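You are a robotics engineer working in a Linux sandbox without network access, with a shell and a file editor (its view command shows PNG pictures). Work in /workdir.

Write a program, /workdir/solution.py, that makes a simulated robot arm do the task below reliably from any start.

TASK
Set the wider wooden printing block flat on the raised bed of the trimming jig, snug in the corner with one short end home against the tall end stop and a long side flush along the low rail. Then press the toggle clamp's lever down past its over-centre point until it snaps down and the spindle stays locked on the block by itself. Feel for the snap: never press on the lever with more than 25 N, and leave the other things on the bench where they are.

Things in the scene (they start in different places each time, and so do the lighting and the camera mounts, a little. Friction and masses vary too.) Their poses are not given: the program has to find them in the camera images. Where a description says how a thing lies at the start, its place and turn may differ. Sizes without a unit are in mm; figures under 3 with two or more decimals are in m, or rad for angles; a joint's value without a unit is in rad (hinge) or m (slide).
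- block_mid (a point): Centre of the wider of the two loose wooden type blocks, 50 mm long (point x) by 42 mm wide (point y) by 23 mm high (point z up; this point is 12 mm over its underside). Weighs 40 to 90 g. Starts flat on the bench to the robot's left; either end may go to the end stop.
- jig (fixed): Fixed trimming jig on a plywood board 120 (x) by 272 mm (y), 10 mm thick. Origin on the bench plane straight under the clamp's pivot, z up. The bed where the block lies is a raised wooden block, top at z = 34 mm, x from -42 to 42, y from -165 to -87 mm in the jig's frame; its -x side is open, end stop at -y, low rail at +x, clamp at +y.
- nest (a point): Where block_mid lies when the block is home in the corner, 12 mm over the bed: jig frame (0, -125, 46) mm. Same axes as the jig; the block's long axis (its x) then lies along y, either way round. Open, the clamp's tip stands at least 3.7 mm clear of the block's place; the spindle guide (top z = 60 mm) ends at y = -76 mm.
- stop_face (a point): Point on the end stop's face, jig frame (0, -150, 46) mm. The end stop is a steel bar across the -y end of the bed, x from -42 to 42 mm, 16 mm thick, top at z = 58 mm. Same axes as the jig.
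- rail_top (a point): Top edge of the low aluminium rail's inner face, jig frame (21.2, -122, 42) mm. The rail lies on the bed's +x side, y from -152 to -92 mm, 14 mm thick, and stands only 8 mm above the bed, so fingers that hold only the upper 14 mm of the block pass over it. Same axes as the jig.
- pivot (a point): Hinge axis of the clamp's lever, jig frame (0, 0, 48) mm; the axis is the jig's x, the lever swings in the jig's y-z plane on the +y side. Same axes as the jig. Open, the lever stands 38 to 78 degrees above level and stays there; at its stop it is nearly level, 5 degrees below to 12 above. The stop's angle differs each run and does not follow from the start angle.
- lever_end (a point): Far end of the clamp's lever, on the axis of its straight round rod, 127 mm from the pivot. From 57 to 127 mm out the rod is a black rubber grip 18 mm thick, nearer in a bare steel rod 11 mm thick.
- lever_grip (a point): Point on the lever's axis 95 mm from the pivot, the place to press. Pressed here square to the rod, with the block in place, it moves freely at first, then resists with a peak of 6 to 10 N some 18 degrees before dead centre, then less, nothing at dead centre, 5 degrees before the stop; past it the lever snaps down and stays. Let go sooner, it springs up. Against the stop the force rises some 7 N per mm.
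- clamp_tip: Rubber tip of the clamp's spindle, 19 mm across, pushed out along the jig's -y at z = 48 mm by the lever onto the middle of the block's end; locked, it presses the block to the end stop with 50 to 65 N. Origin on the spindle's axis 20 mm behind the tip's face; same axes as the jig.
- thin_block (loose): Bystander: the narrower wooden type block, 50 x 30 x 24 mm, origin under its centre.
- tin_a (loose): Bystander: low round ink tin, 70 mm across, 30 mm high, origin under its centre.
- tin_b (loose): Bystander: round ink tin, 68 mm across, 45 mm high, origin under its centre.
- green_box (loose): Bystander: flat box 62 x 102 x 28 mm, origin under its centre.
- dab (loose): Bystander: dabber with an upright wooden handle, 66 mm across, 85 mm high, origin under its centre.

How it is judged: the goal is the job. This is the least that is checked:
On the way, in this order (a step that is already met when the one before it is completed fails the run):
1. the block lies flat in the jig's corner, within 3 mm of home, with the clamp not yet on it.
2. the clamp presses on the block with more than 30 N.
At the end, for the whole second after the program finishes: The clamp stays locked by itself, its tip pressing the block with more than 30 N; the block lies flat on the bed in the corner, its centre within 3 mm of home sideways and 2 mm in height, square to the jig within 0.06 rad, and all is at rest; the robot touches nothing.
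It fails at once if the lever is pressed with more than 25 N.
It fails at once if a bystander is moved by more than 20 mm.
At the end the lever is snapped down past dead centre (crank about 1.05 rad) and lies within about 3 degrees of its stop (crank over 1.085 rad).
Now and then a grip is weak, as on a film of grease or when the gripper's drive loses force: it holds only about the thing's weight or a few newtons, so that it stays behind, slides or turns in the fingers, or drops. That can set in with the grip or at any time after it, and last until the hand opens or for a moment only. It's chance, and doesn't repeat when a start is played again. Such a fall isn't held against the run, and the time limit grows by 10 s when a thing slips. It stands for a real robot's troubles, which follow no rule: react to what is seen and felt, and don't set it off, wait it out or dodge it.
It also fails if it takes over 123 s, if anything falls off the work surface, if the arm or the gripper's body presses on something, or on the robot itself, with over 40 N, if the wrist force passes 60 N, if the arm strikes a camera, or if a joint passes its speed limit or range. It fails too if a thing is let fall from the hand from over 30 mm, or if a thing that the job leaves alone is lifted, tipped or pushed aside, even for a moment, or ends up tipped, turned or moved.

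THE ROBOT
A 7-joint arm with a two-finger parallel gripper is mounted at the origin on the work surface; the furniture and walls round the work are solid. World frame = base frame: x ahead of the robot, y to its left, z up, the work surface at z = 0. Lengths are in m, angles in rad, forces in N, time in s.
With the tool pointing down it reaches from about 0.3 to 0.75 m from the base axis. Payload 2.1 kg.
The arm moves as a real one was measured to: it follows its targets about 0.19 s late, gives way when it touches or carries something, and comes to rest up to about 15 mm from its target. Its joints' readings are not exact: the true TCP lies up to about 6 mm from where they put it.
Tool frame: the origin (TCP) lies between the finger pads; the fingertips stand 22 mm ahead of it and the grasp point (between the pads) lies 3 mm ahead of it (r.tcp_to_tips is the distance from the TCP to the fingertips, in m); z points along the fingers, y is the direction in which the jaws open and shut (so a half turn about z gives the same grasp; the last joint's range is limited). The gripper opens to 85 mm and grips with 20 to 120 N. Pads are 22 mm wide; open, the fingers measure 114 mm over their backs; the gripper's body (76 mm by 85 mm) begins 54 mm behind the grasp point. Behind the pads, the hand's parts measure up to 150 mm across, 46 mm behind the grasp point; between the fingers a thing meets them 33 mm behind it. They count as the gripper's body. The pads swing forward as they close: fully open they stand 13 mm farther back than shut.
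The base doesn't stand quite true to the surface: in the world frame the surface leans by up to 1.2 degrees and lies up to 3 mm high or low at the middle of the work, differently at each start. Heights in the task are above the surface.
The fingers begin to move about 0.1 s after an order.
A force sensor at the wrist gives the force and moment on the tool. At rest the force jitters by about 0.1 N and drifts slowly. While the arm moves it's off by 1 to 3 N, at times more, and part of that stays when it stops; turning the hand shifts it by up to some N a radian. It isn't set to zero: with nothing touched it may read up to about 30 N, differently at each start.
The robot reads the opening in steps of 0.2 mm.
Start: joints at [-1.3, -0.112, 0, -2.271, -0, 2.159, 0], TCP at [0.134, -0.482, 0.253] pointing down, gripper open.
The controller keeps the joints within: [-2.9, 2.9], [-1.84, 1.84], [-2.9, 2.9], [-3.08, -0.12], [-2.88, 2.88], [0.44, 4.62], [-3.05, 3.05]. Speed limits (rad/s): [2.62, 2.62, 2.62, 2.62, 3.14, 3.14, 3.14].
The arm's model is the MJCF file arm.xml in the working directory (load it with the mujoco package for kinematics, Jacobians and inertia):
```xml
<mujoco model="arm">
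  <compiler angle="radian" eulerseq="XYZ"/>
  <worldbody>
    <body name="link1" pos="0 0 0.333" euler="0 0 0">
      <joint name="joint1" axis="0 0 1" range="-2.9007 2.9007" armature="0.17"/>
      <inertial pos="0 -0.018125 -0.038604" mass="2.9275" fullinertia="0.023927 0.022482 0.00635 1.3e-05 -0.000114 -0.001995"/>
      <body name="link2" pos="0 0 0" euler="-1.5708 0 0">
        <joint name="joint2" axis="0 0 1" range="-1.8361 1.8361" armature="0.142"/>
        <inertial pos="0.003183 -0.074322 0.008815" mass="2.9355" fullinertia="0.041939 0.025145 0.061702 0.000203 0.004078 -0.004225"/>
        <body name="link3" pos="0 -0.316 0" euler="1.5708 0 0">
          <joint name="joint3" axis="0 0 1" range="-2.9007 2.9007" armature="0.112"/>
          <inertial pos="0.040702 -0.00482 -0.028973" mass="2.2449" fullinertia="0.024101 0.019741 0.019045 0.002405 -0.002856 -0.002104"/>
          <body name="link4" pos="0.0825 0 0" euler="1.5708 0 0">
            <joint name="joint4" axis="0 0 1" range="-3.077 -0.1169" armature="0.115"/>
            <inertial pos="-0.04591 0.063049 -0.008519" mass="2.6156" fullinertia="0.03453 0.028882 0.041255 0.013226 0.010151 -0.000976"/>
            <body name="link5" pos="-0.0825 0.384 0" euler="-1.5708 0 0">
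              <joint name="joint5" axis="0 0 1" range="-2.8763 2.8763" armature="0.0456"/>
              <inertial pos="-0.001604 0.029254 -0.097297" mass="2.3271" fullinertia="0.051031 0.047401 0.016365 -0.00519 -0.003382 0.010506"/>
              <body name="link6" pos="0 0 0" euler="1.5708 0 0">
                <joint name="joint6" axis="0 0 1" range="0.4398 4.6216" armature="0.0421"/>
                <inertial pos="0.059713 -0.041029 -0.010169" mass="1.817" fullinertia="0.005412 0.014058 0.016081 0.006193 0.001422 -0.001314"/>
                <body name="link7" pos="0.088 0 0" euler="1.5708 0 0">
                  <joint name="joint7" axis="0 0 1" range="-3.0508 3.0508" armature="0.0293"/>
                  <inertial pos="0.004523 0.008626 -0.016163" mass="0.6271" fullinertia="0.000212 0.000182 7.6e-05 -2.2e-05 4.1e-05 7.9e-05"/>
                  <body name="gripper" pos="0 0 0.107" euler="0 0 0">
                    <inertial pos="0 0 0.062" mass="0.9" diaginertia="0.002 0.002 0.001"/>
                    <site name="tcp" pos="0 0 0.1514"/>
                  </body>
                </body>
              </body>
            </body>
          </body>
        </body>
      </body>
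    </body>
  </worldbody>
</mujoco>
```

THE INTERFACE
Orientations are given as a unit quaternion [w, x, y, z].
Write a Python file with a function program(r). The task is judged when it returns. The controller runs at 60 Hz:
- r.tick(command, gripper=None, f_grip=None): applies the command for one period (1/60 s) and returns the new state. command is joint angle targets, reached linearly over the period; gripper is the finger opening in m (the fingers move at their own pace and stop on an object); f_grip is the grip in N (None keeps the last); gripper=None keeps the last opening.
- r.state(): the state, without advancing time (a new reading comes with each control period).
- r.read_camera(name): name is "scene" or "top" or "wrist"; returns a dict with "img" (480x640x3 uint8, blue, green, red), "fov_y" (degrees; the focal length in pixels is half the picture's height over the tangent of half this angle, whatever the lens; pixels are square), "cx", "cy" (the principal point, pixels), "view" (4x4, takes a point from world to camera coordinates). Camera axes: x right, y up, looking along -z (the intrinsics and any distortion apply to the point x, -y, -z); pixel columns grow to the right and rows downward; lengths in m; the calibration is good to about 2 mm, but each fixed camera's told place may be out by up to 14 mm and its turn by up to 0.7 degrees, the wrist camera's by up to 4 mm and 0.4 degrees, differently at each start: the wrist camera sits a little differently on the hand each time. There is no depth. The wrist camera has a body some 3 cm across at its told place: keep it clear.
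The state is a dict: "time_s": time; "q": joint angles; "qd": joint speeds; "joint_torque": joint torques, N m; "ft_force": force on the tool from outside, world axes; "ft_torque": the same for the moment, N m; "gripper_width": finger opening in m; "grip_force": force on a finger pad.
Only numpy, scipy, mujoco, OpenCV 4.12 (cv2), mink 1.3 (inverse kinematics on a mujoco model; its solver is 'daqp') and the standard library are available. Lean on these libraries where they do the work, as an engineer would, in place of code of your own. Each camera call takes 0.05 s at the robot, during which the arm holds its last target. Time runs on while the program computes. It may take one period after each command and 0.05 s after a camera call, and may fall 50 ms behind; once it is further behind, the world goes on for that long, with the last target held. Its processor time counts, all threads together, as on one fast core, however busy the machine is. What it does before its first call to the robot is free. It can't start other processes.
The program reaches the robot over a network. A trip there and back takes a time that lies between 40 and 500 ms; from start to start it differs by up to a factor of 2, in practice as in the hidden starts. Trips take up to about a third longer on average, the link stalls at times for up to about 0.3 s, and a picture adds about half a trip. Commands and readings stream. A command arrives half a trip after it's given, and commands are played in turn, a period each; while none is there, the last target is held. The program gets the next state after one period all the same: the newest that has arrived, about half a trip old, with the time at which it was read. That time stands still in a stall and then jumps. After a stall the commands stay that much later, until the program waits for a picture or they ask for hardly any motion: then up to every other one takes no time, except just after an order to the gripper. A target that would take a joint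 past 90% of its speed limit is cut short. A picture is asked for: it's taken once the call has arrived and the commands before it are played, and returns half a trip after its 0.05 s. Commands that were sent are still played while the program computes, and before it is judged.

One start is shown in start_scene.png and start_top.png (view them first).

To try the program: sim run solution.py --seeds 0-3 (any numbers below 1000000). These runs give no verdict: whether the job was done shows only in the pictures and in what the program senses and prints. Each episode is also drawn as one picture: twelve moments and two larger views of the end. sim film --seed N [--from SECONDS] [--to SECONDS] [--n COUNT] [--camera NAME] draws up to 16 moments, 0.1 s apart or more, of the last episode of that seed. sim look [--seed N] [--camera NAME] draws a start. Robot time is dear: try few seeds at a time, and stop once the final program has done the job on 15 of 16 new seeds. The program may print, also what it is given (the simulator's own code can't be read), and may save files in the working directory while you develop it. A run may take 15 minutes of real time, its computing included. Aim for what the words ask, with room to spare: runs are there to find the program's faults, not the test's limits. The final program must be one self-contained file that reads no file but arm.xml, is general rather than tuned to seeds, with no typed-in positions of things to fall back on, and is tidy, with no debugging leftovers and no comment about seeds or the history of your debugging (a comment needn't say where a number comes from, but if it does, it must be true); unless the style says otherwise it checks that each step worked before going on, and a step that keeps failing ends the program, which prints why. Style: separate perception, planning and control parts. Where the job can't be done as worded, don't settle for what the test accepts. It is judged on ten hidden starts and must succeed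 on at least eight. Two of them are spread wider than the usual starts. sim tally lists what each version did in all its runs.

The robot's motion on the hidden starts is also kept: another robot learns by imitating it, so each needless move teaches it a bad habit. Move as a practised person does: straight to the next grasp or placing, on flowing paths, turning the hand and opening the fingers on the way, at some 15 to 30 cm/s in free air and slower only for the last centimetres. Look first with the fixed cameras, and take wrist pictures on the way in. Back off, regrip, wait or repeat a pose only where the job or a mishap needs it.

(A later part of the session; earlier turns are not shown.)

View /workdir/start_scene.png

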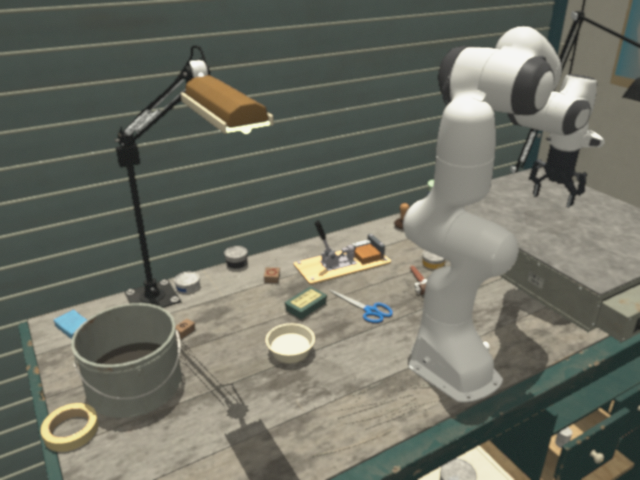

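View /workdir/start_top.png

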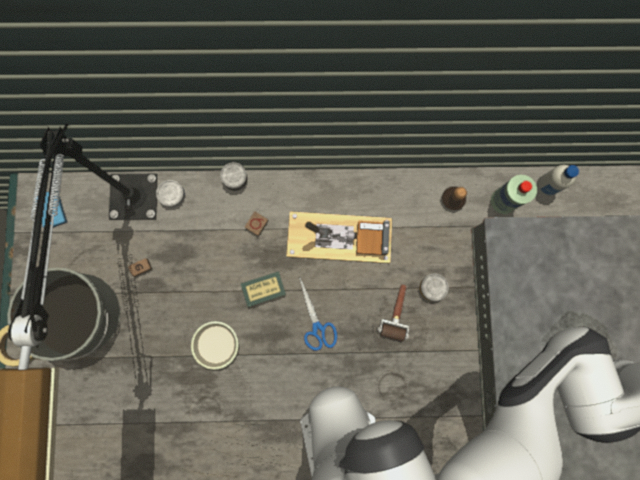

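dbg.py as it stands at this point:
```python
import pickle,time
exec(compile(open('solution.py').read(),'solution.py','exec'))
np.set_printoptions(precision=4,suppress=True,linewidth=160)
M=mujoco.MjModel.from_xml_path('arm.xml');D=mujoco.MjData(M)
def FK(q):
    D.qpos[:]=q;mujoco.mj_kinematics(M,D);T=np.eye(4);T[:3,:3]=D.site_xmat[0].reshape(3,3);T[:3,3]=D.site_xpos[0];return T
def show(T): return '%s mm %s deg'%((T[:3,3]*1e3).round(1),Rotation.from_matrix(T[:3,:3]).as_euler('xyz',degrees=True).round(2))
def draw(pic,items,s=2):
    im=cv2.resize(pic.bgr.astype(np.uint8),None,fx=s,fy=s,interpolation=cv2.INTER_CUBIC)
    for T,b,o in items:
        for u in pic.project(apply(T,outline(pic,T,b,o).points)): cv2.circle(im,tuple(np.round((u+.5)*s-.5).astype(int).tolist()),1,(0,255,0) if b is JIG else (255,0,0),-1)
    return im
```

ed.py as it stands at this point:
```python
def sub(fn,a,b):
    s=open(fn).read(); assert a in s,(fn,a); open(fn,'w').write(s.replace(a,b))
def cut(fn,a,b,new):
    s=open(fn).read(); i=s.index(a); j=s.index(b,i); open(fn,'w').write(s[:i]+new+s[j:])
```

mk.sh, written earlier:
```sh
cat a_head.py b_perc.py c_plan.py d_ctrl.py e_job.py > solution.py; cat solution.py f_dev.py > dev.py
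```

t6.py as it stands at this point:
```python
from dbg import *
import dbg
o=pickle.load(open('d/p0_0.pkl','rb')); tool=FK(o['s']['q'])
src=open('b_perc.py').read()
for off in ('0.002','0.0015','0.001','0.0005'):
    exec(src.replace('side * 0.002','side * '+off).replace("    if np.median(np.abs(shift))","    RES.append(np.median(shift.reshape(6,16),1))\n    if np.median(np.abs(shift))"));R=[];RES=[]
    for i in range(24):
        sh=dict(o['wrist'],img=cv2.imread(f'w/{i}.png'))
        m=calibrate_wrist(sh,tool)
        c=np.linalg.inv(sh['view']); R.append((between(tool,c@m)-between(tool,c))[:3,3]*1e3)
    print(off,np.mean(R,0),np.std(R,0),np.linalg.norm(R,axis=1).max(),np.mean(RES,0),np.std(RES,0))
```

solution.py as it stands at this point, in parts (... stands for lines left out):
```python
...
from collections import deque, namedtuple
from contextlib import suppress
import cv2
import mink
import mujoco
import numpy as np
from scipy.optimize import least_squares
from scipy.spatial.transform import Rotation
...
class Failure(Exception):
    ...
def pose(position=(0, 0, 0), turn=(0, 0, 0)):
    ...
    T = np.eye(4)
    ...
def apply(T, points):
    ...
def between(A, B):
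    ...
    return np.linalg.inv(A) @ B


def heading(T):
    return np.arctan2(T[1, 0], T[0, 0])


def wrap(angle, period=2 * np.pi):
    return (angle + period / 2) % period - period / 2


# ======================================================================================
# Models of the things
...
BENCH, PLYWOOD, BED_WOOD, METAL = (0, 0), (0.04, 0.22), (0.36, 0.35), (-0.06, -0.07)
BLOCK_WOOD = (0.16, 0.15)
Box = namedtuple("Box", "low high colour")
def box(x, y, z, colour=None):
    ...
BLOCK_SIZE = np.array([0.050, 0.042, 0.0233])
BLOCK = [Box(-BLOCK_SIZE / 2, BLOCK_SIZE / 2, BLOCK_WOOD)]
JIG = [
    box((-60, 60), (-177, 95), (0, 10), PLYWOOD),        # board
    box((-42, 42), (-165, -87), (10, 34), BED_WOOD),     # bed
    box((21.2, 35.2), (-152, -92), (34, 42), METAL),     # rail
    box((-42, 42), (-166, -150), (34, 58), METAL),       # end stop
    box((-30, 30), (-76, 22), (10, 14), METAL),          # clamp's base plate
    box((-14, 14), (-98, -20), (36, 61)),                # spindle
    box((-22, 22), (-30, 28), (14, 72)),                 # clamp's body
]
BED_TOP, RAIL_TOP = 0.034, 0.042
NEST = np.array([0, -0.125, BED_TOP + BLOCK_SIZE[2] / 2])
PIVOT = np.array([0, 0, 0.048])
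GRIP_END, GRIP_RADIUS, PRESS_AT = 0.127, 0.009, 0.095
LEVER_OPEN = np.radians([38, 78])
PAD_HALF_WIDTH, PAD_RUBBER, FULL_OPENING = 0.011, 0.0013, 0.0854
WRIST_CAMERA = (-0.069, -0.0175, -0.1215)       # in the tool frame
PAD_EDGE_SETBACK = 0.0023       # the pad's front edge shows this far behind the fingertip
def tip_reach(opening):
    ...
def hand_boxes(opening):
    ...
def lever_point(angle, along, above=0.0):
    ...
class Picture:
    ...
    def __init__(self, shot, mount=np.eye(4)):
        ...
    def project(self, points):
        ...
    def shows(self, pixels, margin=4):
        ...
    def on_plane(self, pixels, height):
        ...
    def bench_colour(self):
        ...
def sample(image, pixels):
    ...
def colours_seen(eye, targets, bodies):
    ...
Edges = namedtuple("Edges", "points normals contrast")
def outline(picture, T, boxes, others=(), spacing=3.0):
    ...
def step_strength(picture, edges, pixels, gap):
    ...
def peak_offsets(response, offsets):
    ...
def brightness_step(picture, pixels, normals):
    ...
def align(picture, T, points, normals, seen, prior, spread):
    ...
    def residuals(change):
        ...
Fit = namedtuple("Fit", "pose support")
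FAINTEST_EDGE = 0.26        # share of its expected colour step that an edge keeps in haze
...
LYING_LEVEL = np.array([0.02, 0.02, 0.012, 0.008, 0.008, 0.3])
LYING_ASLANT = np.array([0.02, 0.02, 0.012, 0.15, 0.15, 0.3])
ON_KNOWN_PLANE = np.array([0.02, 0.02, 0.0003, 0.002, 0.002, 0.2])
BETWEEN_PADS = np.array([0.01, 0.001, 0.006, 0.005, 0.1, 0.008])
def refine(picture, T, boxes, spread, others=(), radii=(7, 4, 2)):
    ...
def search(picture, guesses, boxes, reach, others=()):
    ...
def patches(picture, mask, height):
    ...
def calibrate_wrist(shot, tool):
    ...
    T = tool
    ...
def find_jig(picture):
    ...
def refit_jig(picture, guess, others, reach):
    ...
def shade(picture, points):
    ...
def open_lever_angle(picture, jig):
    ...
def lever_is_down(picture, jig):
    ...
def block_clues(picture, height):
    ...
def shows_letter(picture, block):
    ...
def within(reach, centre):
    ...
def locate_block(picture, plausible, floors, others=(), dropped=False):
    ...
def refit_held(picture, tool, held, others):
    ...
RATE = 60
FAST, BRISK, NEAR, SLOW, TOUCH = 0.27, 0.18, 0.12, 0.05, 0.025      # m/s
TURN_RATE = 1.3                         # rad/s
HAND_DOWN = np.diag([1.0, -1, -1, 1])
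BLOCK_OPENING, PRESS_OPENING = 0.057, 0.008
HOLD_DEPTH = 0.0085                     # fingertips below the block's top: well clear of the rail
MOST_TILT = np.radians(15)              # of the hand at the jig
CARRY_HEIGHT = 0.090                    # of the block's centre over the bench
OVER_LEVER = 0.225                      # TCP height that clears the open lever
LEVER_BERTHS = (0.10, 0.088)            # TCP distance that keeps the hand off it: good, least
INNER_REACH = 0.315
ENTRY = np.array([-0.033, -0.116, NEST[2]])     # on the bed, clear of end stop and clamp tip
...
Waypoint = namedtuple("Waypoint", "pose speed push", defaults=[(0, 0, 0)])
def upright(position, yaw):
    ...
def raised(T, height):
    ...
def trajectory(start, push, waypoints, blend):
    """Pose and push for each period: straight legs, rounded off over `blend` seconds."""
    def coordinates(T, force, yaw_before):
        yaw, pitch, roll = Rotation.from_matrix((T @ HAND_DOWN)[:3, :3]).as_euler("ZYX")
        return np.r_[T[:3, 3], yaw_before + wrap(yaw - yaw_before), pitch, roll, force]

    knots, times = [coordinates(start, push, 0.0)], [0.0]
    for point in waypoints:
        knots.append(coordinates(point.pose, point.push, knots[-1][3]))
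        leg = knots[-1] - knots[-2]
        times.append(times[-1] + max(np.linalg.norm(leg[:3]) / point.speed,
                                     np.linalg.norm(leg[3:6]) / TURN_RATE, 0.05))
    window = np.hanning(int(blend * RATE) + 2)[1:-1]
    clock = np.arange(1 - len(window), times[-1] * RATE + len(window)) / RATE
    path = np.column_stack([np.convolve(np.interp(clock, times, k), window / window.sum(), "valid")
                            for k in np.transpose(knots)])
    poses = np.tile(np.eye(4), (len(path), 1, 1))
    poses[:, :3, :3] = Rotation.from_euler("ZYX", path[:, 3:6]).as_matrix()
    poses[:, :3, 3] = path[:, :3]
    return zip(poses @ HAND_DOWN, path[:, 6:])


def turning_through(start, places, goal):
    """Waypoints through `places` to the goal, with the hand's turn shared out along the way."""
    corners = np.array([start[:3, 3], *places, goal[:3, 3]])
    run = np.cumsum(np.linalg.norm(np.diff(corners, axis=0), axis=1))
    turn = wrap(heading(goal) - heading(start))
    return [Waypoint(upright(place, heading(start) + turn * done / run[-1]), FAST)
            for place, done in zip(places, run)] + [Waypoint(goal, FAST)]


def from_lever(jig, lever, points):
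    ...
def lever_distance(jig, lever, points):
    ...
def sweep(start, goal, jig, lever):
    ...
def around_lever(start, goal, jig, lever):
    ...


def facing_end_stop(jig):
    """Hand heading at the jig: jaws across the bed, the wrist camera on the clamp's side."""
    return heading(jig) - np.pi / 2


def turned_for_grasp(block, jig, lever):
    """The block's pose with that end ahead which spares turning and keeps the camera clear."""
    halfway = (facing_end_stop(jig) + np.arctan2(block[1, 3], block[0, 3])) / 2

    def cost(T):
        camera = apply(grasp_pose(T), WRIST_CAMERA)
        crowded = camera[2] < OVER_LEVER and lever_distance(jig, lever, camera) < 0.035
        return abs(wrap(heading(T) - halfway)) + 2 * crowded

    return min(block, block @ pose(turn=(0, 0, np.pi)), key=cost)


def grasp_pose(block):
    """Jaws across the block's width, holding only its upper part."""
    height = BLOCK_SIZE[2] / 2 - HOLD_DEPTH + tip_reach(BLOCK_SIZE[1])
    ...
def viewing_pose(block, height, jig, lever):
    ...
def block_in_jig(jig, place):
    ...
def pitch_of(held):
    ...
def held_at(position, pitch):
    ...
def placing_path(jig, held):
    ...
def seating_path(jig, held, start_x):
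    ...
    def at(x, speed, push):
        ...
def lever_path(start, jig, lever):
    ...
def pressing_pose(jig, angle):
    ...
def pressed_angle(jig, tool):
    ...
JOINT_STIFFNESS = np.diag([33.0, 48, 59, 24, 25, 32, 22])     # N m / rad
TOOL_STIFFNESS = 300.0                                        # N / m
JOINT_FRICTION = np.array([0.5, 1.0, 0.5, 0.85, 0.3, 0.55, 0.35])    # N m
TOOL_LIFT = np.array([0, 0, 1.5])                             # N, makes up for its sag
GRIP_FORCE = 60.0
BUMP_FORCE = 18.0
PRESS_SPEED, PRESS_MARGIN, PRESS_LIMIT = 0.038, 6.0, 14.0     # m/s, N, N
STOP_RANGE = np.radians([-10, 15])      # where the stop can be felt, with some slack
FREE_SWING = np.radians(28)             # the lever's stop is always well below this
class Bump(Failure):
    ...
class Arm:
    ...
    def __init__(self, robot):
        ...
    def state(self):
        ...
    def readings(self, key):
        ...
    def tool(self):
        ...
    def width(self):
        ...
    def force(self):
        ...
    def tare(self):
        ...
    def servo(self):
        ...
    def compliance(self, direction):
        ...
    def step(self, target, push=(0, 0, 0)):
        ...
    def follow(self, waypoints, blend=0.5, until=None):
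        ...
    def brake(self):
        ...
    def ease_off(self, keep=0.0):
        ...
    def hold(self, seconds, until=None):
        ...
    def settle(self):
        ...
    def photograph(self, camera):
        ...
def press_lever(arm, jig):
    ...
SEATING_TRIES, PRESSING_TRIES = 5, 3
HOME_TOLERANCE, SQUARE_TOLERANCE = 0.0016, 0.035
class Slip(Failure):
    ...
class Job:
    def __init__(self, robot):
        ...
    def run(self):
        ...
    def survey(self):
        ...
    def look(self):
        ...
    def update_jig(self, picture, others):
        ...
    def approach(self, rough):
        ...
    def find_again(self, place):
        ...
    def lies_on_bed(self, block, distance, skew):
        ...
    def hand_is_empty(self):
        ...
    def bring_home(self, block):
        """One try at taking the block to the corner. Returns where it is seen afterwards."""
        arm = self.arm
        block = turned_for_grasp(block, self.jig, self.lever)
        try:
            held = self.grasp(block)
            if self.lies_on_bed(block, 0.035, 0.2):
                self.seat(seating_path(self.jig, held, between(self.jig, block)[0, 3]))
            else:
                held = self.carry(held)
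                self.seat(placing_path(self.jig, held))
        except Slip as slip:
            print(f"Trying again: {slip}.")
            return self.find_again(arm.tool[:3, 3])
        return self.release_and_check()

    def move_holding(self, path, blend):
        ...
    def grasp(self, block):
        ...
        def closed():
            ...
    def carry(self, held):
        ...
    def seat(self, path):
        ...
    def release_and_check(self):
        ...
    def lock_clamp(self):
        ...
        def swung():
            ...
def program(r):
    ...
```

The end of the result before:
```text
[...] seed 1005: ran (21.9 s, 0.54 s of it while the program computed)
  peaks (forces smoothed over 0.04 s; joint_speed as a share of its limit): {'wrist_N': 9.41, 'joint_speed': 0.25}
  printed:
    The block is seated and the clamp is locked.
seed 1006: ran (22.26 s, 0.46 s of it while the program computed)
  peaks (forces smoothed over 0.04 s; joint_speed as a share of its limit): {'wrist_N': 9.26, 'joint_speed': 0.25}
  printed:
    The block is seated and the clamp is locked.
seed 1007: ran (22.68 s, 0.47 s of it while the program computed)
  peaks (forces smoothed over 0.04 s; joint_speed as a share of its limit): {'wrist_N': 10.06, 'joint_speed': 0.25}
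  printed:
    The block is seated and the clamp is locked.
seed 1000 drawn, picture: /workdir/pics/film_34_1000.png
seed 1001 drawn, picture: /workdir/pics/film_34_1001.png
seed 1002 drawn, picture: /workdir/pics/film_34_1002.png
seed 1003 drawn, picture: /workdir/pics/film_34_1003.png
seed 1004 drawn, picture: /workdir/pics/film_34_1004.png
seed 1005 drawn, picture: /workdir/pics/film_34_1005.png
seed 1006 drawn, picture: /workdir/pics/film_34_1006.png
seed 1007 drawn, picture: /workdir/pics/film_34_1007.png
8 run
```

```bash
cd /workdir; sim run solution.py --seeds 1008-1015 | grep -v drawn; python - <<'E'
import cv2,numpy as np,glob
I=[]
for s in range(1000,1016):
    im=cv2.imread(glob.glob(f'pics/film_*_{s}.png')[0]); a=im[675:,600:][120:340,60:500]; b=cv2.resize(im[675:,:600][120:400,170:350],(141,220)); x=np.hstack([a,b]); cv2.putText(x,str(s),(5,15),0,.5,(0,255,255)); I.append(x)
I+=[I[0]*0]*2
cv2.imwrite('m.png',np.vstack([np.hstack(I[i:i+3]) for i in range(0,18,3)]))
E
```

View /workdir/m.png

```text
seed 1008: ran (21.47 s, 0.67 s of it while the program computed)
  peaks (forces smoothed over 0.04 s; joint_speed as a share of its limit): {'wrist_N': 9.18, 'joint_speed': 0.32}
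  printed:
    The block is seated and the clamp is locked.
seed 1009: ran (22.47 s, 0.59 s of it while the program computed)
  peaks (forces smoothed over 0.04 s; joint_speed as a share of its limit): {'wrist_N': 9.92, 'joint_speed': 0.27}
  printed:
    The block is seated and the clamp is locked.
seed 1010: ran (22.63 s, 0.55 s of it while the program computed)
  peaks (forces smoothed over 0.04 s; joint_speed as a share of its limit): {'wrist_N': 12.13, 'joint_speed': 0.28}
  printed:
    The block is seated and the clamp is locked.
seed 1011: ran (24.65 s, 0.48 s of it while the program computed)
  peaks (forces smoothed over 0.04 s; joint_speed as a share of its limit): {'wrist_N': 9.88, 'joint_speed': 0.42}
  printed:
    The block is seated and the clamp is locked.
seed 1012: ran (24.5 s, 0.3 s of it while the program computed)
  peaks (forces smoothed over 0.04 s; joint_speed as a share of its limit): {'wrist_N': 9.84, 'joint_speed': 0.27}
  printed:
    The block is seated and the clamp is locked.
seed 1013: ran (22.01 s, 0.43 s of it while the program computed)
  peaks (forces smoothed over 0.04 s; joint_speed as a share of its limit): {'wrist_N': 9.12, 'joint_speed': 0.26}
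  printed:
    The block is seated and the clamp is locked.
seed 1014: ran (22.72 s, 0.41 s of it while the program computed)
  peaks (forces smoothed over 0.04 s; joint_speed as a share of its limit): {'wrist_N': 9.91, 'joint_speed': 0.29}
  printed:
    The block is seated and the clamp is locked.
seed 1015: ran (22.17 s, 0.38 s of it while the program computed)
  peaks (forces smoothed over 0.04 s; joint_speed as a share of its limit): {'wrist_N': 9.28, 'joint_speed': 0.25}
  printed:
    The block is seated and the clamp is locked.
8 run
```

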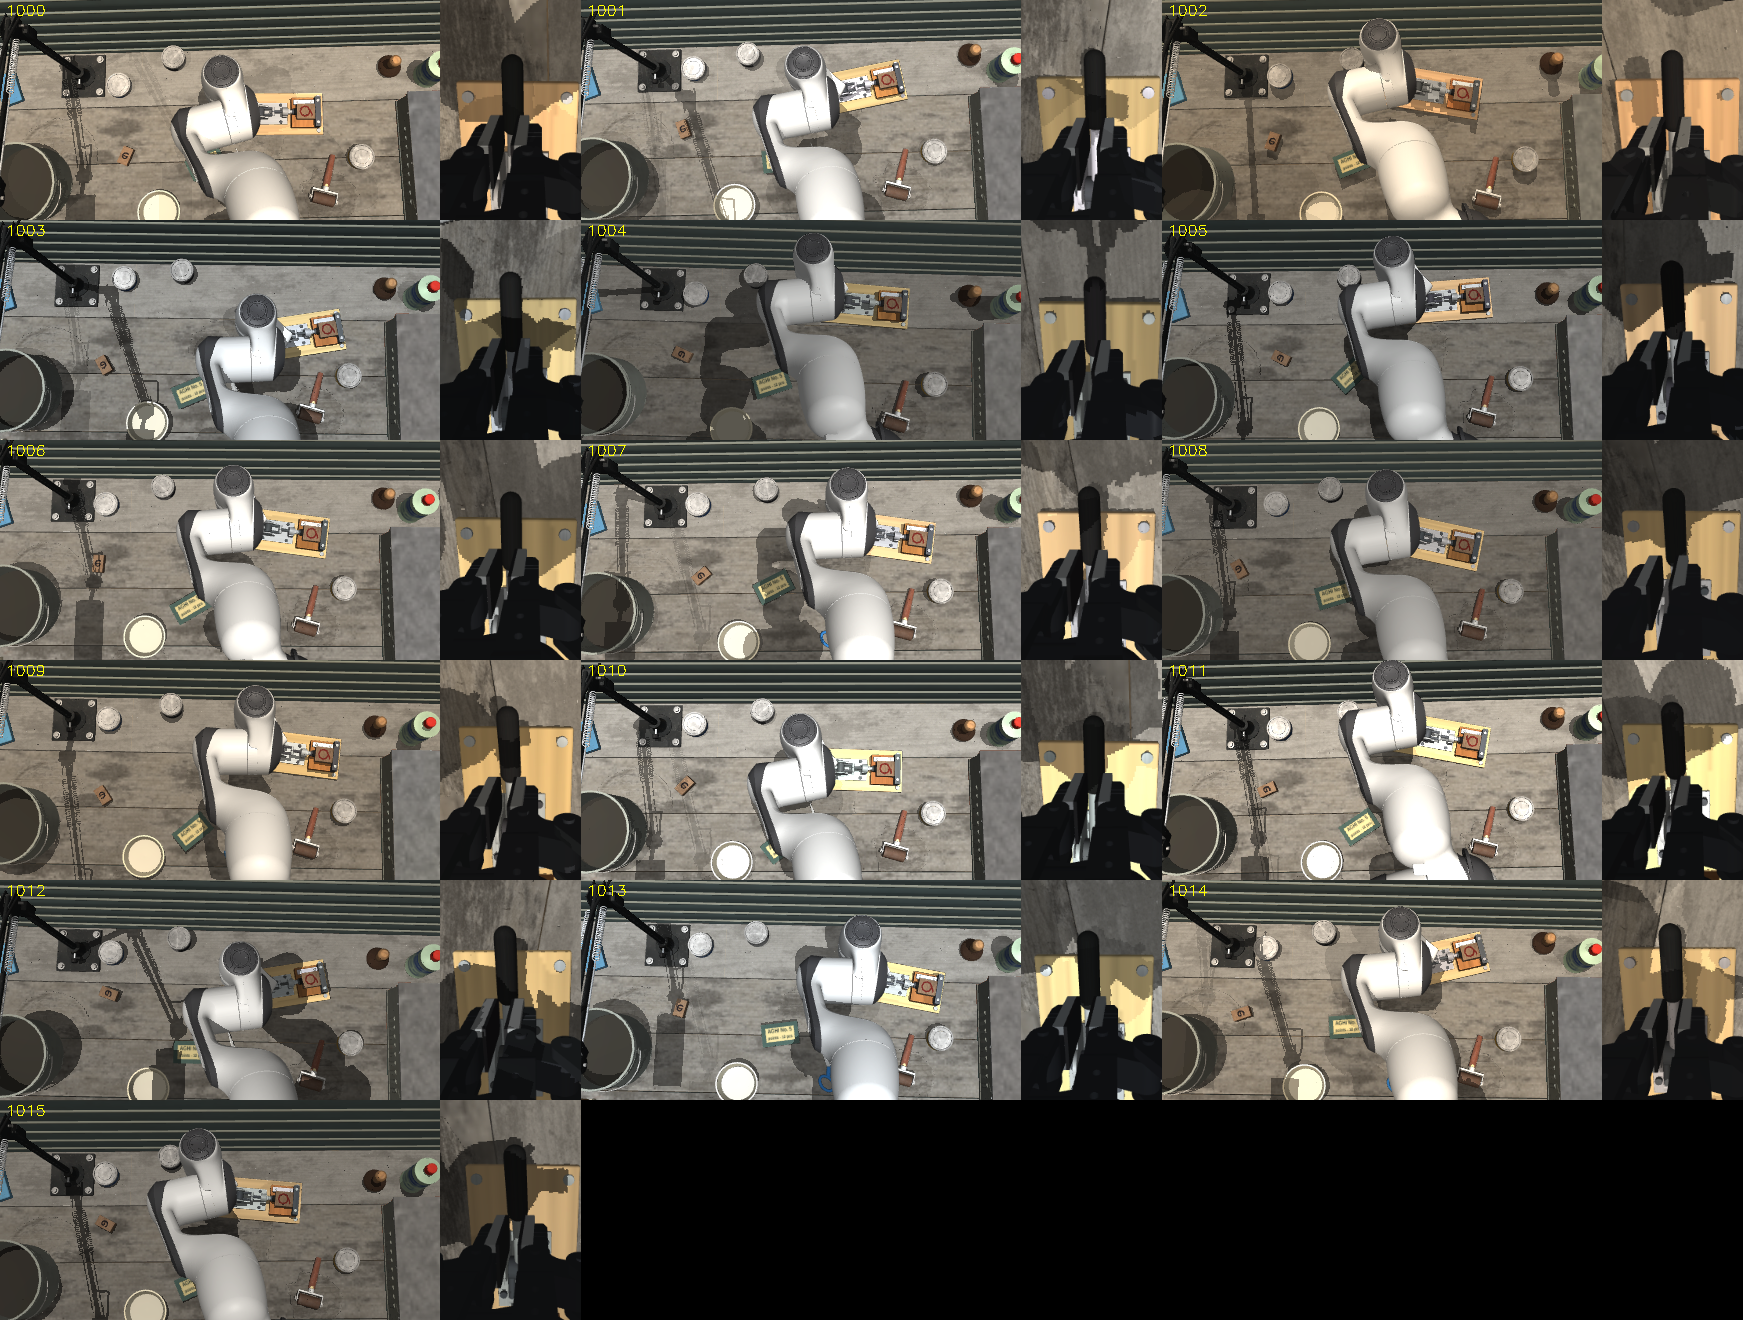

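```bash
cd /workdir; a=$(sim film --seed 1011 --from 4 --to 14 --n 12 --camera top | grep -o '/workdir.*png'); b=$(sim film --seed 1003 --from 6 --to 15 --n 12 --camera scene| grep -o '/workdir.*png'); python -c "
import cv2,numpy as np
A=[cv2.imread(x) for x in '$a $b'.split()];cv2.imwrite('m.png',np.vstack(A))"; sim tally; grep -n -i -E 'seed|debug|pickle|open\(' solution.py; python - <<'E'
import re
s=open('/workdir/solution.py').read()
print([n for n in set(re.findall(r'^(?:def|class) (\w+)',s,re.M)+re.findall(r'\b[A-Z][A-Z_]{2,}\b',s)) if len(re.findall(r'\b'+n+r'\b',s))<2], len(s.splitlines()))
E
```

View /workdir/m.png

```text
version 1, probe0.py: 2 runs, on seeds 0-1; peak wrist force 0 N, highest fall 0 mm, largest shift of a thing to be left alone 0 mm
version 2, probe1.py: 1 runs, on seeds 1; peak wrist force 1 N, highest fall 0 mm, largest shift of a thing to be left alone 0 mm
version 3, dev.py: 1 runs, on seeds 1; peak wrist force 15 N, highest fall 0 mm, largest shift of a thing to be left alone 0 mm
version 4, dev.py: 4 runs, on seeds 2,15,20,23; peak wrist force 12 N, highest fall 0 mm, largest shift of a thing to be left alone 0 mm
version 5, dev.py: 8 runs, on seeds 30-37; peak wrist force 24 N, highest fall 0 mm, largest shift of a thing to be left alone 0 mm
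version 6, dropA.py: 1 runs, on seeds 35; peak wrist force 11 N, highest fall 56 mm, largest shift of a thing to be left alone 0 mm
version 7, dropB.py: 1 runs, on seeds 34; peak wrist force 10 N, highest fall 35 mm, largest shift of a thing to be left alone 0 mm
version 8, dropC.py: 1 runs, on seeds 83; peak wrist force 10 N, highest fall 2 mm, largest shift of a thing to be left alone 0 mm
version 9, dropD.py: 1 runs, on seeds 57; peak wrist force 12 N, highest fall 27 mm, largest shift of a thing to be left alone 0 mm
version 10, dev.py: 6 runs, on seeds 6,29,39,65,98,111; peak wrist force 17 N, highest fall 1 mm, largest shift of a thing to be left alone 0 mm
version 11, solution.py as it stands: 16 runs, on seeds 1000-1015; peak wrist force 13 N, highest fall 0 mm, largest shift of a thing to be left alone 0 mm
['CHAIN_APPROX_SIMPLE', 'MORPH_CLOSE', 'RETR_EXTERNAL', 'RAIL_TOP', 'INTER_LINEAR', 'BORDER_REPLICATE', 'MORPH_OPEN'] 1041
```

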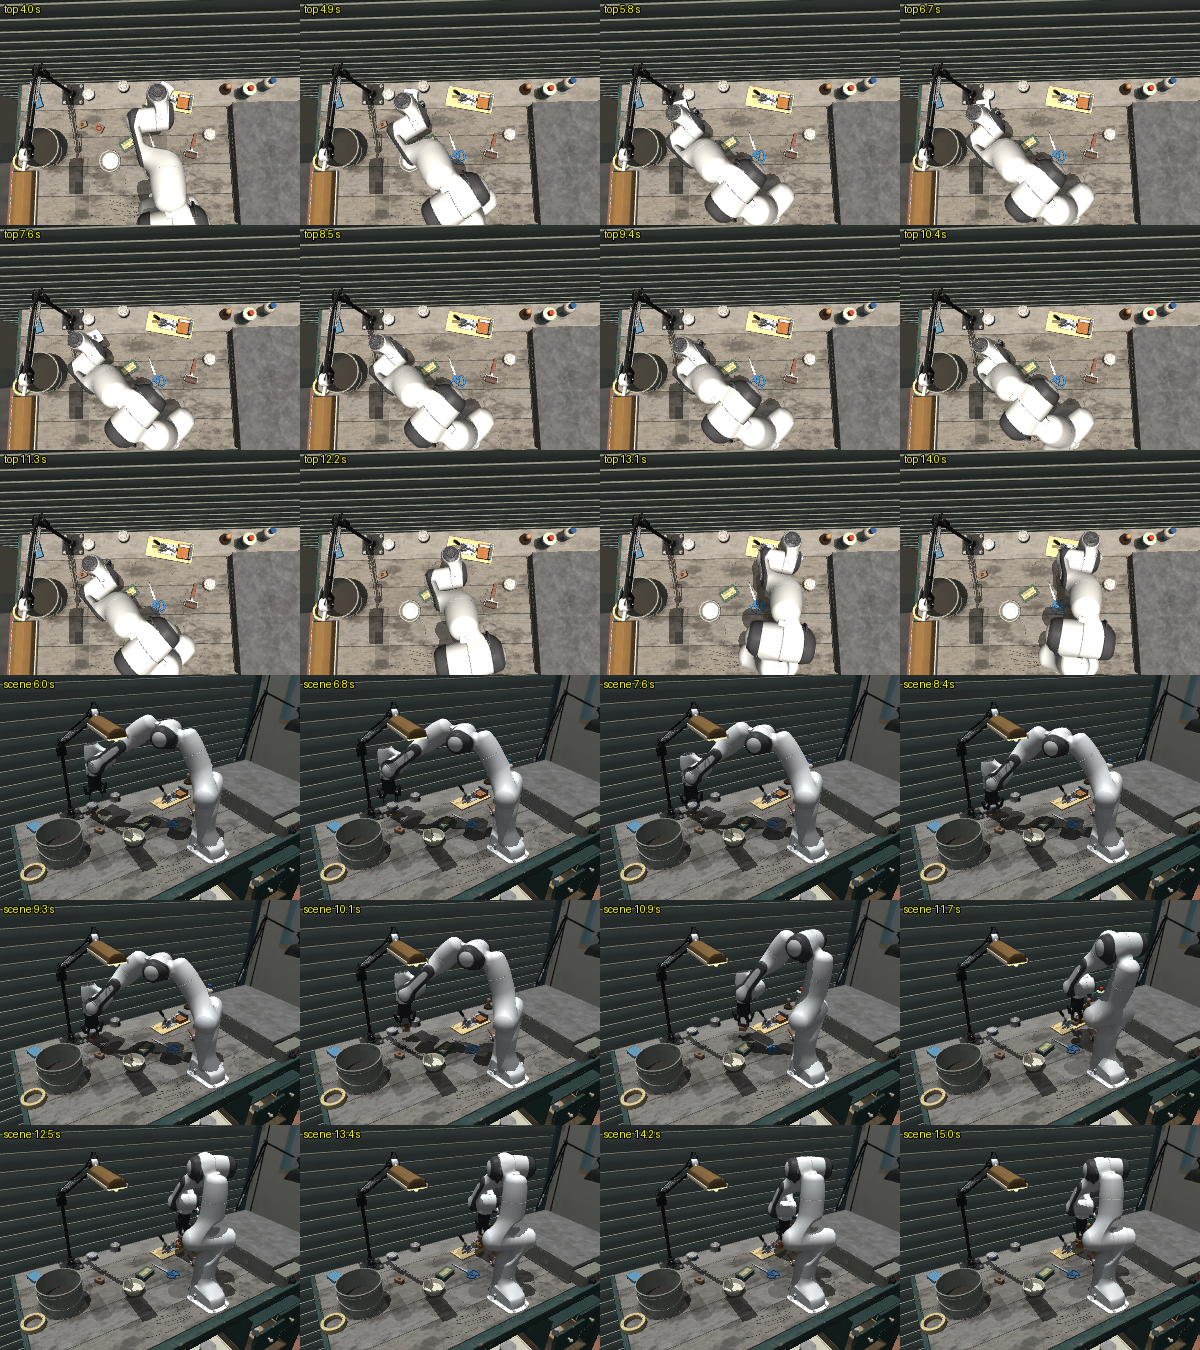

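```bash
cd /workdir; f=$(sim look --seed 1011 --camera top | cut -d' ' -f2); g=$(sim film --seed 1011 --from 5.5 --to 9.5 --n 8 --camera wrist | grep -o '/workdir.*png'); cp $g m.png; python - <<E
from dbg import *
log,P=pickle.load(open('d/p1.pkl','rb'))
top=Picture(dict(P[0][1],img=cv2.imread('$f')));J=find_jig(top);B=locate_block(top,lambda p:p[1]>0,[0.]);print(show(J),show(B),show(turned_for_grasp(B,J,1.1)))
H=[]
for i in range(120):
    top=Picture(dict(P[0][1],img=cv2.imread(f'top/{i}.png')));J=find_jig(top);B=locate_block(top,lambda p:p[1]>0,[0.]);H.append(round(np.degrees(heading(turned_for_grasp(B,J,1.1)))))
print(sorted(H))
E
```

View /workdir/m.png

```text
[521.5  -2.   -0.1] mm [  0.     0.01 -11.97] deg [358.1 356.4   8.8] mm [ 0.03 -0.01 59.39] deg [358.1 356.4   8.8] mm [ 0.03 -0.01 59.39] deg
[-63, -48, -45, -44, -41, -38, -37, -36, -35, -34, -32, -32, -32, -32, -32, -30, -29, -28, -27, -27, -27, -25, -25, -25, -24, -22, -21, -21, -21, -19, -19, -18, -18, -18, -17, -17, -16, -16, -16, -16, -15, -14, -14, -14, -13, -12, -10, -9, -8, -6, -6, -5, -5, -5, -5, -4, -4, -4, -4, -4, -3, -3, -2, -1, -1, 1, 1, 2, 3, 3, 4, 4, 4, 4, 5, 5, 6, 7, 10, 10, 12, 12, 13, 14, 16, 16, 17, 17, 17, 17, 17, 17, 17, 18, 18, 19, 20, 22, 23, 23, 25, 25, 26, 27, 27, 28, 28, 28, 28, 29, 32, 32, 34, 37, 39, 42, 42, 49, 49, 51]
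```

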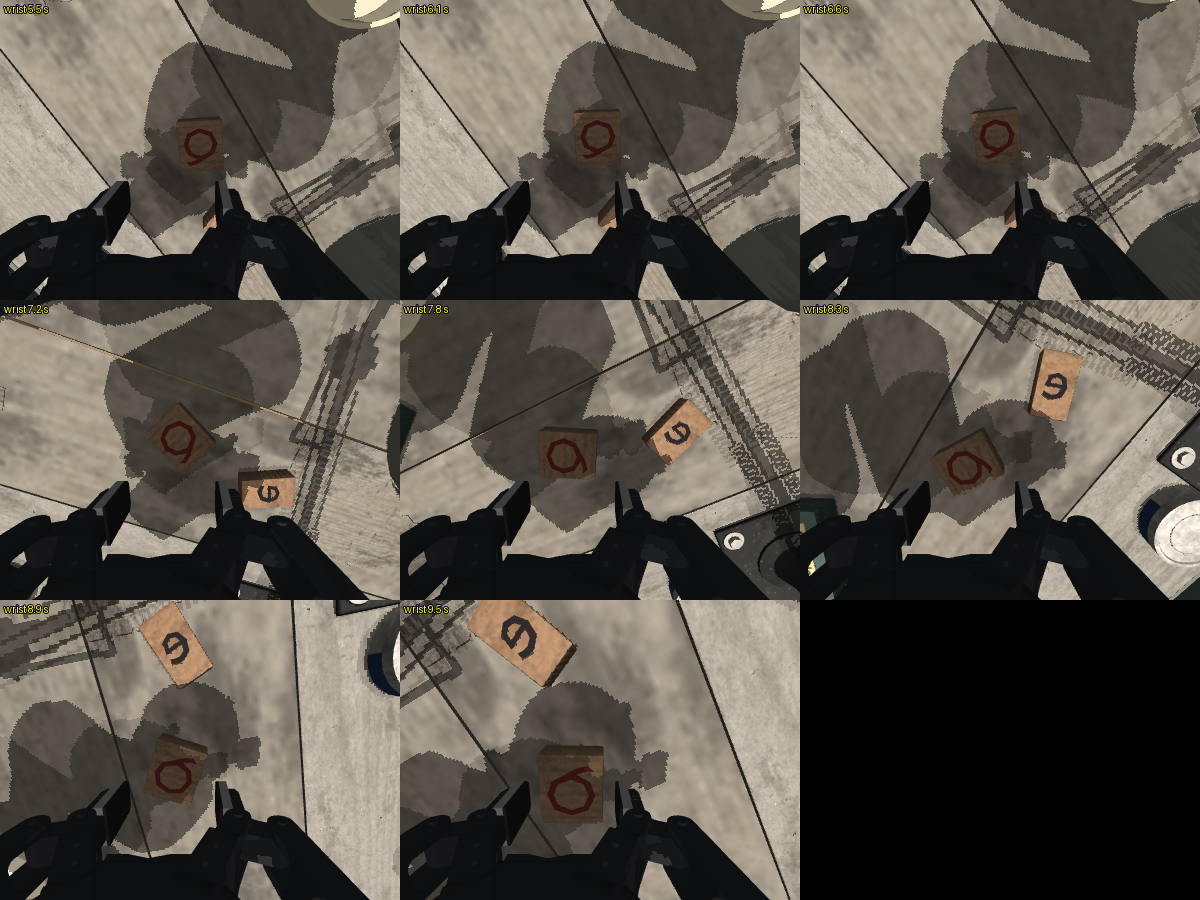

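```bash
cd /workdir; python - <<'E'
from ed import *
cut('c_plan.py','def turned_for_grasp','    return min(block','''def turned_for_grasp(block, jig, lever, hand=None):
    """The block's pose with that end ahead which spares turning and keeps the camera clear.

    The hand is best turned part of the way towards the jig already; a `hand` that is over the
    block keeps to its own heading when the two ends are about as good.
    """
    best = np.arctan2(block[1, 3], block[0, 3]) - np.radians(60)
    if hand is not None:
        best += 0.2 * (heading(hand) - best)
    best = max(best, np.radians(-75))

    def cost(T):
        camera = apply(grasp_pose(T), WRIST_CAMERA)
        crowded = camera[2] < OVER_LEVER and lever_distance(jig, lever, camera) < 0.035
        return abs(heading(T) - best) + 2 * crowded

''')
sub('e_job.py','block = turned_for_grasp(block, self.jig, self.lever)','block = turned_for_grasp(block, self.jig, self.lever, arm.target)')
sub('c_plan.py','turn = wrap(heading(goal) - heading(start))','turn = heading(goal) - heading(start)')
cut('c_plan.py','    def coordinates','        leg = knots','''    def coordinates(T, force):
        return np.r_[T[:3, 3], Rotation.from_matrix((T @ HAND_DOWN)[:3, :3]).as_euler("ZYX"), force]

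    knots, times = [coordinates(start, push)], [0.0]
    for point in waypoints:
        knots.append(coordinates(point.pose, point.push))
''')
sub('a_head.py','BED_TOP, RAIL_TOP = 0.034, 0.042','BED_TOP = 0.034')
sub('a_head.py','def wrap(angle, period=2 * np.pi):','def wrap(angle, period):')
E
sh mk.sh; grep -n 'wrap(' solution.py; awk 'length>100' solution.py
cat > t15.py <<'E'
from dbg import *
o=pickle.load(open('d/p0_0.pkl','rb'))
class Fake:
    def __init__(s): s.s=dict(o['s']); s.q=[]
    def state(s): return s.s
    def tick(s,c,g,f): s.q.append(c); s.s=dict(s.s,q=c,time_s=s.s['time_s']+1/60); return s.s
rng=np.random.default_rng(0);R=[]
for i in range(150):
    J=pose((rng.uniform(.39,.59),rng.uniform(-.17,.14),0),(0,0,rng.uniform(-.45,.45)));lv=rng.uniform(*LEVER_OPEN)
    B=pose((rng.uniform(.28,.58),rng.uniform(.15,.5),.0116),(0,0,rng.uniform(-3.14,3.14)))
    if lever_distance(J,lv,B[:3,3])<.1: continue
    f=Fake();a=Arm(f);err=[0]
    def chk(): err[0]=max(err[0],np.linalg.norm(FK(a.config.q)[:3,3]-a.target[:3,3]))
    B1=turned_for_grasp(B@pose(turn=(0,0,rng.uniform(-.13,.13))),J,lv);a.follow(sweep(a.target,viewing_pose(B1,.1,J,lv),J,lv),.7,chk)
    B2=turned_for_grasp(B,J,lv,a.target);a.follow([Waypoint(grasp_pose(B2),.2)],.3,chk)
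    goal=upright(grasp_pose(block_in_jig(J,np.r_[ENTRY[:2],CARRY_HEIGHT]))[:3,3],facing_end_stop(J)); L=upright(np.r_[B[:2,3],goal[2,3]],heading(B2))
    p=around_lever(L,goal,J,lv);a.follow([Waypoint(L,.2)]+p,.55,chk)
    H=block_in_jig(J,NEST);same=abs(heading(turned_for_grasp(H,J,lv,a.target))-heading(H))
    a.follow(placing_path(J,held_at((0,0,.022),rng.uniform(-.5,.5))),.35,chk);q=np.array(f.q)
    R.append([abs(heading(B2)-heading(B1)),same,np.abs(q[:,6]).max(),-q[:,3].min(),np.abs(np.diff(q,axis=0)).max()*60,err[0],p[0].pose[2,3]>.2])
R=np.array(R);print(len(R),R.max(0),R.mean(0),(R[:,0]>1).sum(),(R[:,5]>.003).sum())
E
python t15.py
```

```text
44:def wrap(angle, period):
926:                and abs(wrap(heading(local) + np.pi / 2, np.pi)) < skew
146 [0.1287 0.     2.6186 3.0199 2.2266 0.0023 1.    ] [0.0637 0.     1.7531 2.7859 1.4561 0.0001 0.0479] 0 0
```

```bash
cd /workdir; sed 's/^DROP = \[\]/DROP = [2.0]/' dev.py > dropA.py; sim run dropA.py --seeds 1011 | grep -v drawn; sim run solution.py --seeds 2000-2015 | grep -v -E 'drawn|printed' | paste - - - | cut -c1-250 | sed 's/peaks (forces[^)]*)//'; python - <<'E'
import cv2,numpy as np,glob
I=[]
for s in range(2000,2016):
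    im=cv2.imread(glob.glob(f'pics/film_*_{s}.png')[0]); a=im[675:,600:][120:340,60:500]; b=cv2.resize(im[675:,:600][120:400,170:350],(141,220)); x=np.hstack([a,b]); cv2.putText(x,str(s),(5,15),0,.5,(0,255,255)); I.append(x)
I+=[I[0]*0]*2
cv2.imwrite('m.png',np.vstack([np.hstack(I[i:i+3]) for i in range(0,18,3)]))
E
sim tally | tail -3
```

View /workdir/m.png

```text
seed 1011: ran (28.02 s, 0.57 s of it while the program computed)
  peaks (forces smoothed over 0.04 s; joint_speed as a share of its limit): {'wrist_N': 12.57, 'joint_speed': 0.35}
  printed:
    0.7 survey [403.5 374.3  10. ] [ 0.  -0.  59.1] jig [567.7   2.5  -0.1] [  0.    0.  -12.7] lever 69
    5.8 approach [382.3 373.   17.3] [-0.   0.1 61.6] 
    7.6 grasp [-3.2  0.  24.5] [180.   -0.2   0. ] err [ 3.1 -1.1 -2. ] [ 0.   0.2 -0.5] gf 63
    Trying again: the block slipped from the fingers.
    11.4 find_again [414.4 143.4  12.7] [-0.8  0.  -1.6] 
    13.8 grasp [-1.7  0.  23.2] [180.    0.1   0. ] err [ 1.8 -2.3 -0.6] [ 0.3 -0.1  1.1] gf 62
    16.7 carry [ 0.1  0.3 20.2] [-179.8    0.2   -0.4] jig [548.6  -0.8   3.3] [  0.4  -0.1 -12.2]
    19.4 seat None tool [ 1.2  0.4 20.8] [-0.9 -0.2 -0.9] F [-5.3  2.9  2.6]
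    21.0 release_and_check [ 521.5 -122.9   48.2] [   0.1    0.3 -102.4] rel [-0.1 -0.1  0.3] [ 0.1 -0.   0. ]
    press None Fmax 9.7 end 9.4 T 2.4 K 489 x -1.6
    lever down True
    26.6 lock_clamp None 
    The block is seated and the clamp is locked.
    d/r22732.pkl
1 run
seed 2000: ran (24.46 s, 0.47 s of it while the program computed)	  : {'wrist_N': 9.55, 'joint_speed': 0.28}	    The block is seated and the clamp is locked.
seed 2001: ran (23.79 s, 0.42 s of it while the program computed)	  : {'wrist_N': 10.95, 'joint_speed': 0.28}	    The block is seated and the clamp is locked.
seed 2002: ran (22.09 s, 0.46 s of it while the program computed)	  : {'wrist_N': 14.99, 'joint_speed': 0.32}	    The block is seated and the clamp is locked.
seed 2003: ran (23.58 s, 0.42 s of it while the program computed)	  : {'wrist_N': 9.33, 'joint_speed': 0.29}	    The block is seated and the clamp is locked.
seed 2004: ran (24.64 s, 0.36 s of it while the program computed)	  : {'wrist_N': 12.29, 'joint_speed': 0.36}	    The block is seated and the clamp is locked.
seed 2005: ran (23.1 s, 0.38 s of it while the program computed)	  : {'wrist_N': 10.14, 'joint_speed': 0.27}	    The block is seated and the clamp is locked.
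seed 2006: ran (24.78 s, 0.58 s of it while the program computed)	  : {'wrist_N': 10.03, 'joint_speed': 0.26}	    The block is seated and the clamp is locked.
seed 2007: ran (23.1 s, 0.69 s of it while the program computed)	  : {'wrist_N': 9.54, 'joint_speed': 0.28}	    The block is seated and the clamp is locked.
seed 2008: ran (23.84 s, 0.66 s of it while the program computed)	  : {'wrist_N': 9.75, 'joint_speed': 0.3}	    The block is seated and the clamp is locked.
seed 2009: ran (24.06 s, 0.4 s of it while the program computed)	  : {'wrist_N': 9.83, 'joint_speed': 0.26}	    The block is seated and the clamp is locked.
seed 2010: ran (24.42 s, 0.54 s of it while the program computed)	  : {'wrist_N': 9.75, 'joint_speed': 0.26}	    The block is seated and the clamp is locked.
seed 2011: ran (22.19 s, 0.51 s of it while the program computed)	  : {'wrist_N': 9.48, 'joint_speed': 0.27}	    The block is seated and the clamp is locked.
seed 2012: ran (23.46 s, 0.42 s of it while the program computed)	  : {'wrist_N': 10.09, 'joint_speed': 0.25}	    The block is seated and the clamp is locked.
seed 2013: ran (22.99 s, 0.33 s of it while the program computed)	  : {'wrist_N': 10.44, 'joint_speed': 0.31}	    The block is seated and the clamp is locked.
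seed 2014: ran (24.54 s, 0.52 s of it while the program computed)	  : {'wrist_N': 9.62, 'joint_speed': 0.25}	    The block is seated and the clamp is locked.
seed 2015: ran (21.98 s, 0.51 s of it while the program computed)	  : {'wrist_N': 9.56, 'joint_speed': 0.35}	    The block is seated and the clamp is locked.
16 run		
version 11, solution.py: 16 runs, on seeds 1000-1015; peak wrist force 13 N, highest fall 0 mm, largest shift of a thing to be left alone 0 mm
version 12, dropA.py: 1 runs, on seeds 1011; peak wrist force 13 N, highest fall 47 mm, largest shift of a thing to be left alone 0 mm
version 13, solution.py as it stands: 16 runs, on seeds 2000-2015; peak wrist force 15 N, highest fall 0 mm, largest shift of a thing to be left alone 0 mm
```

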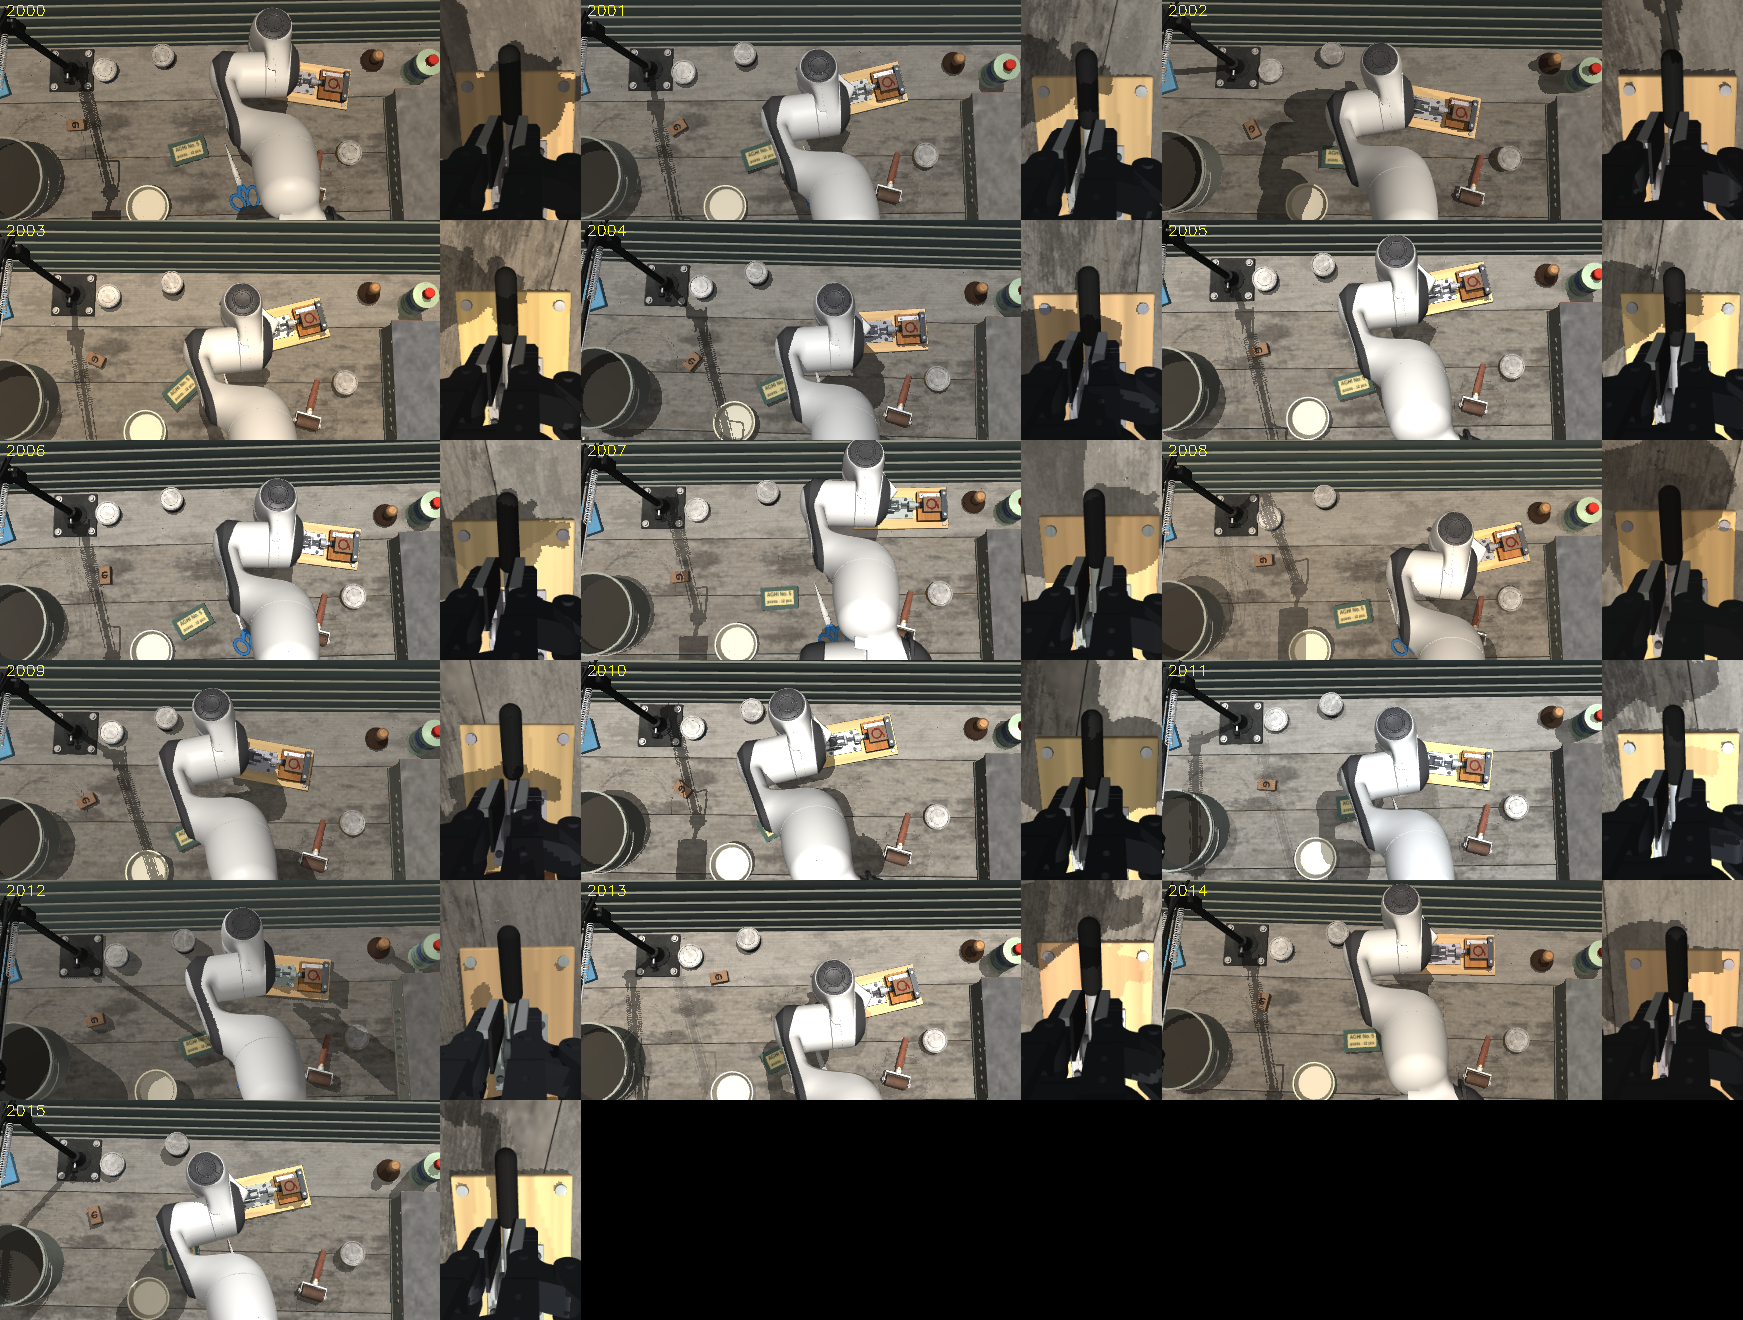

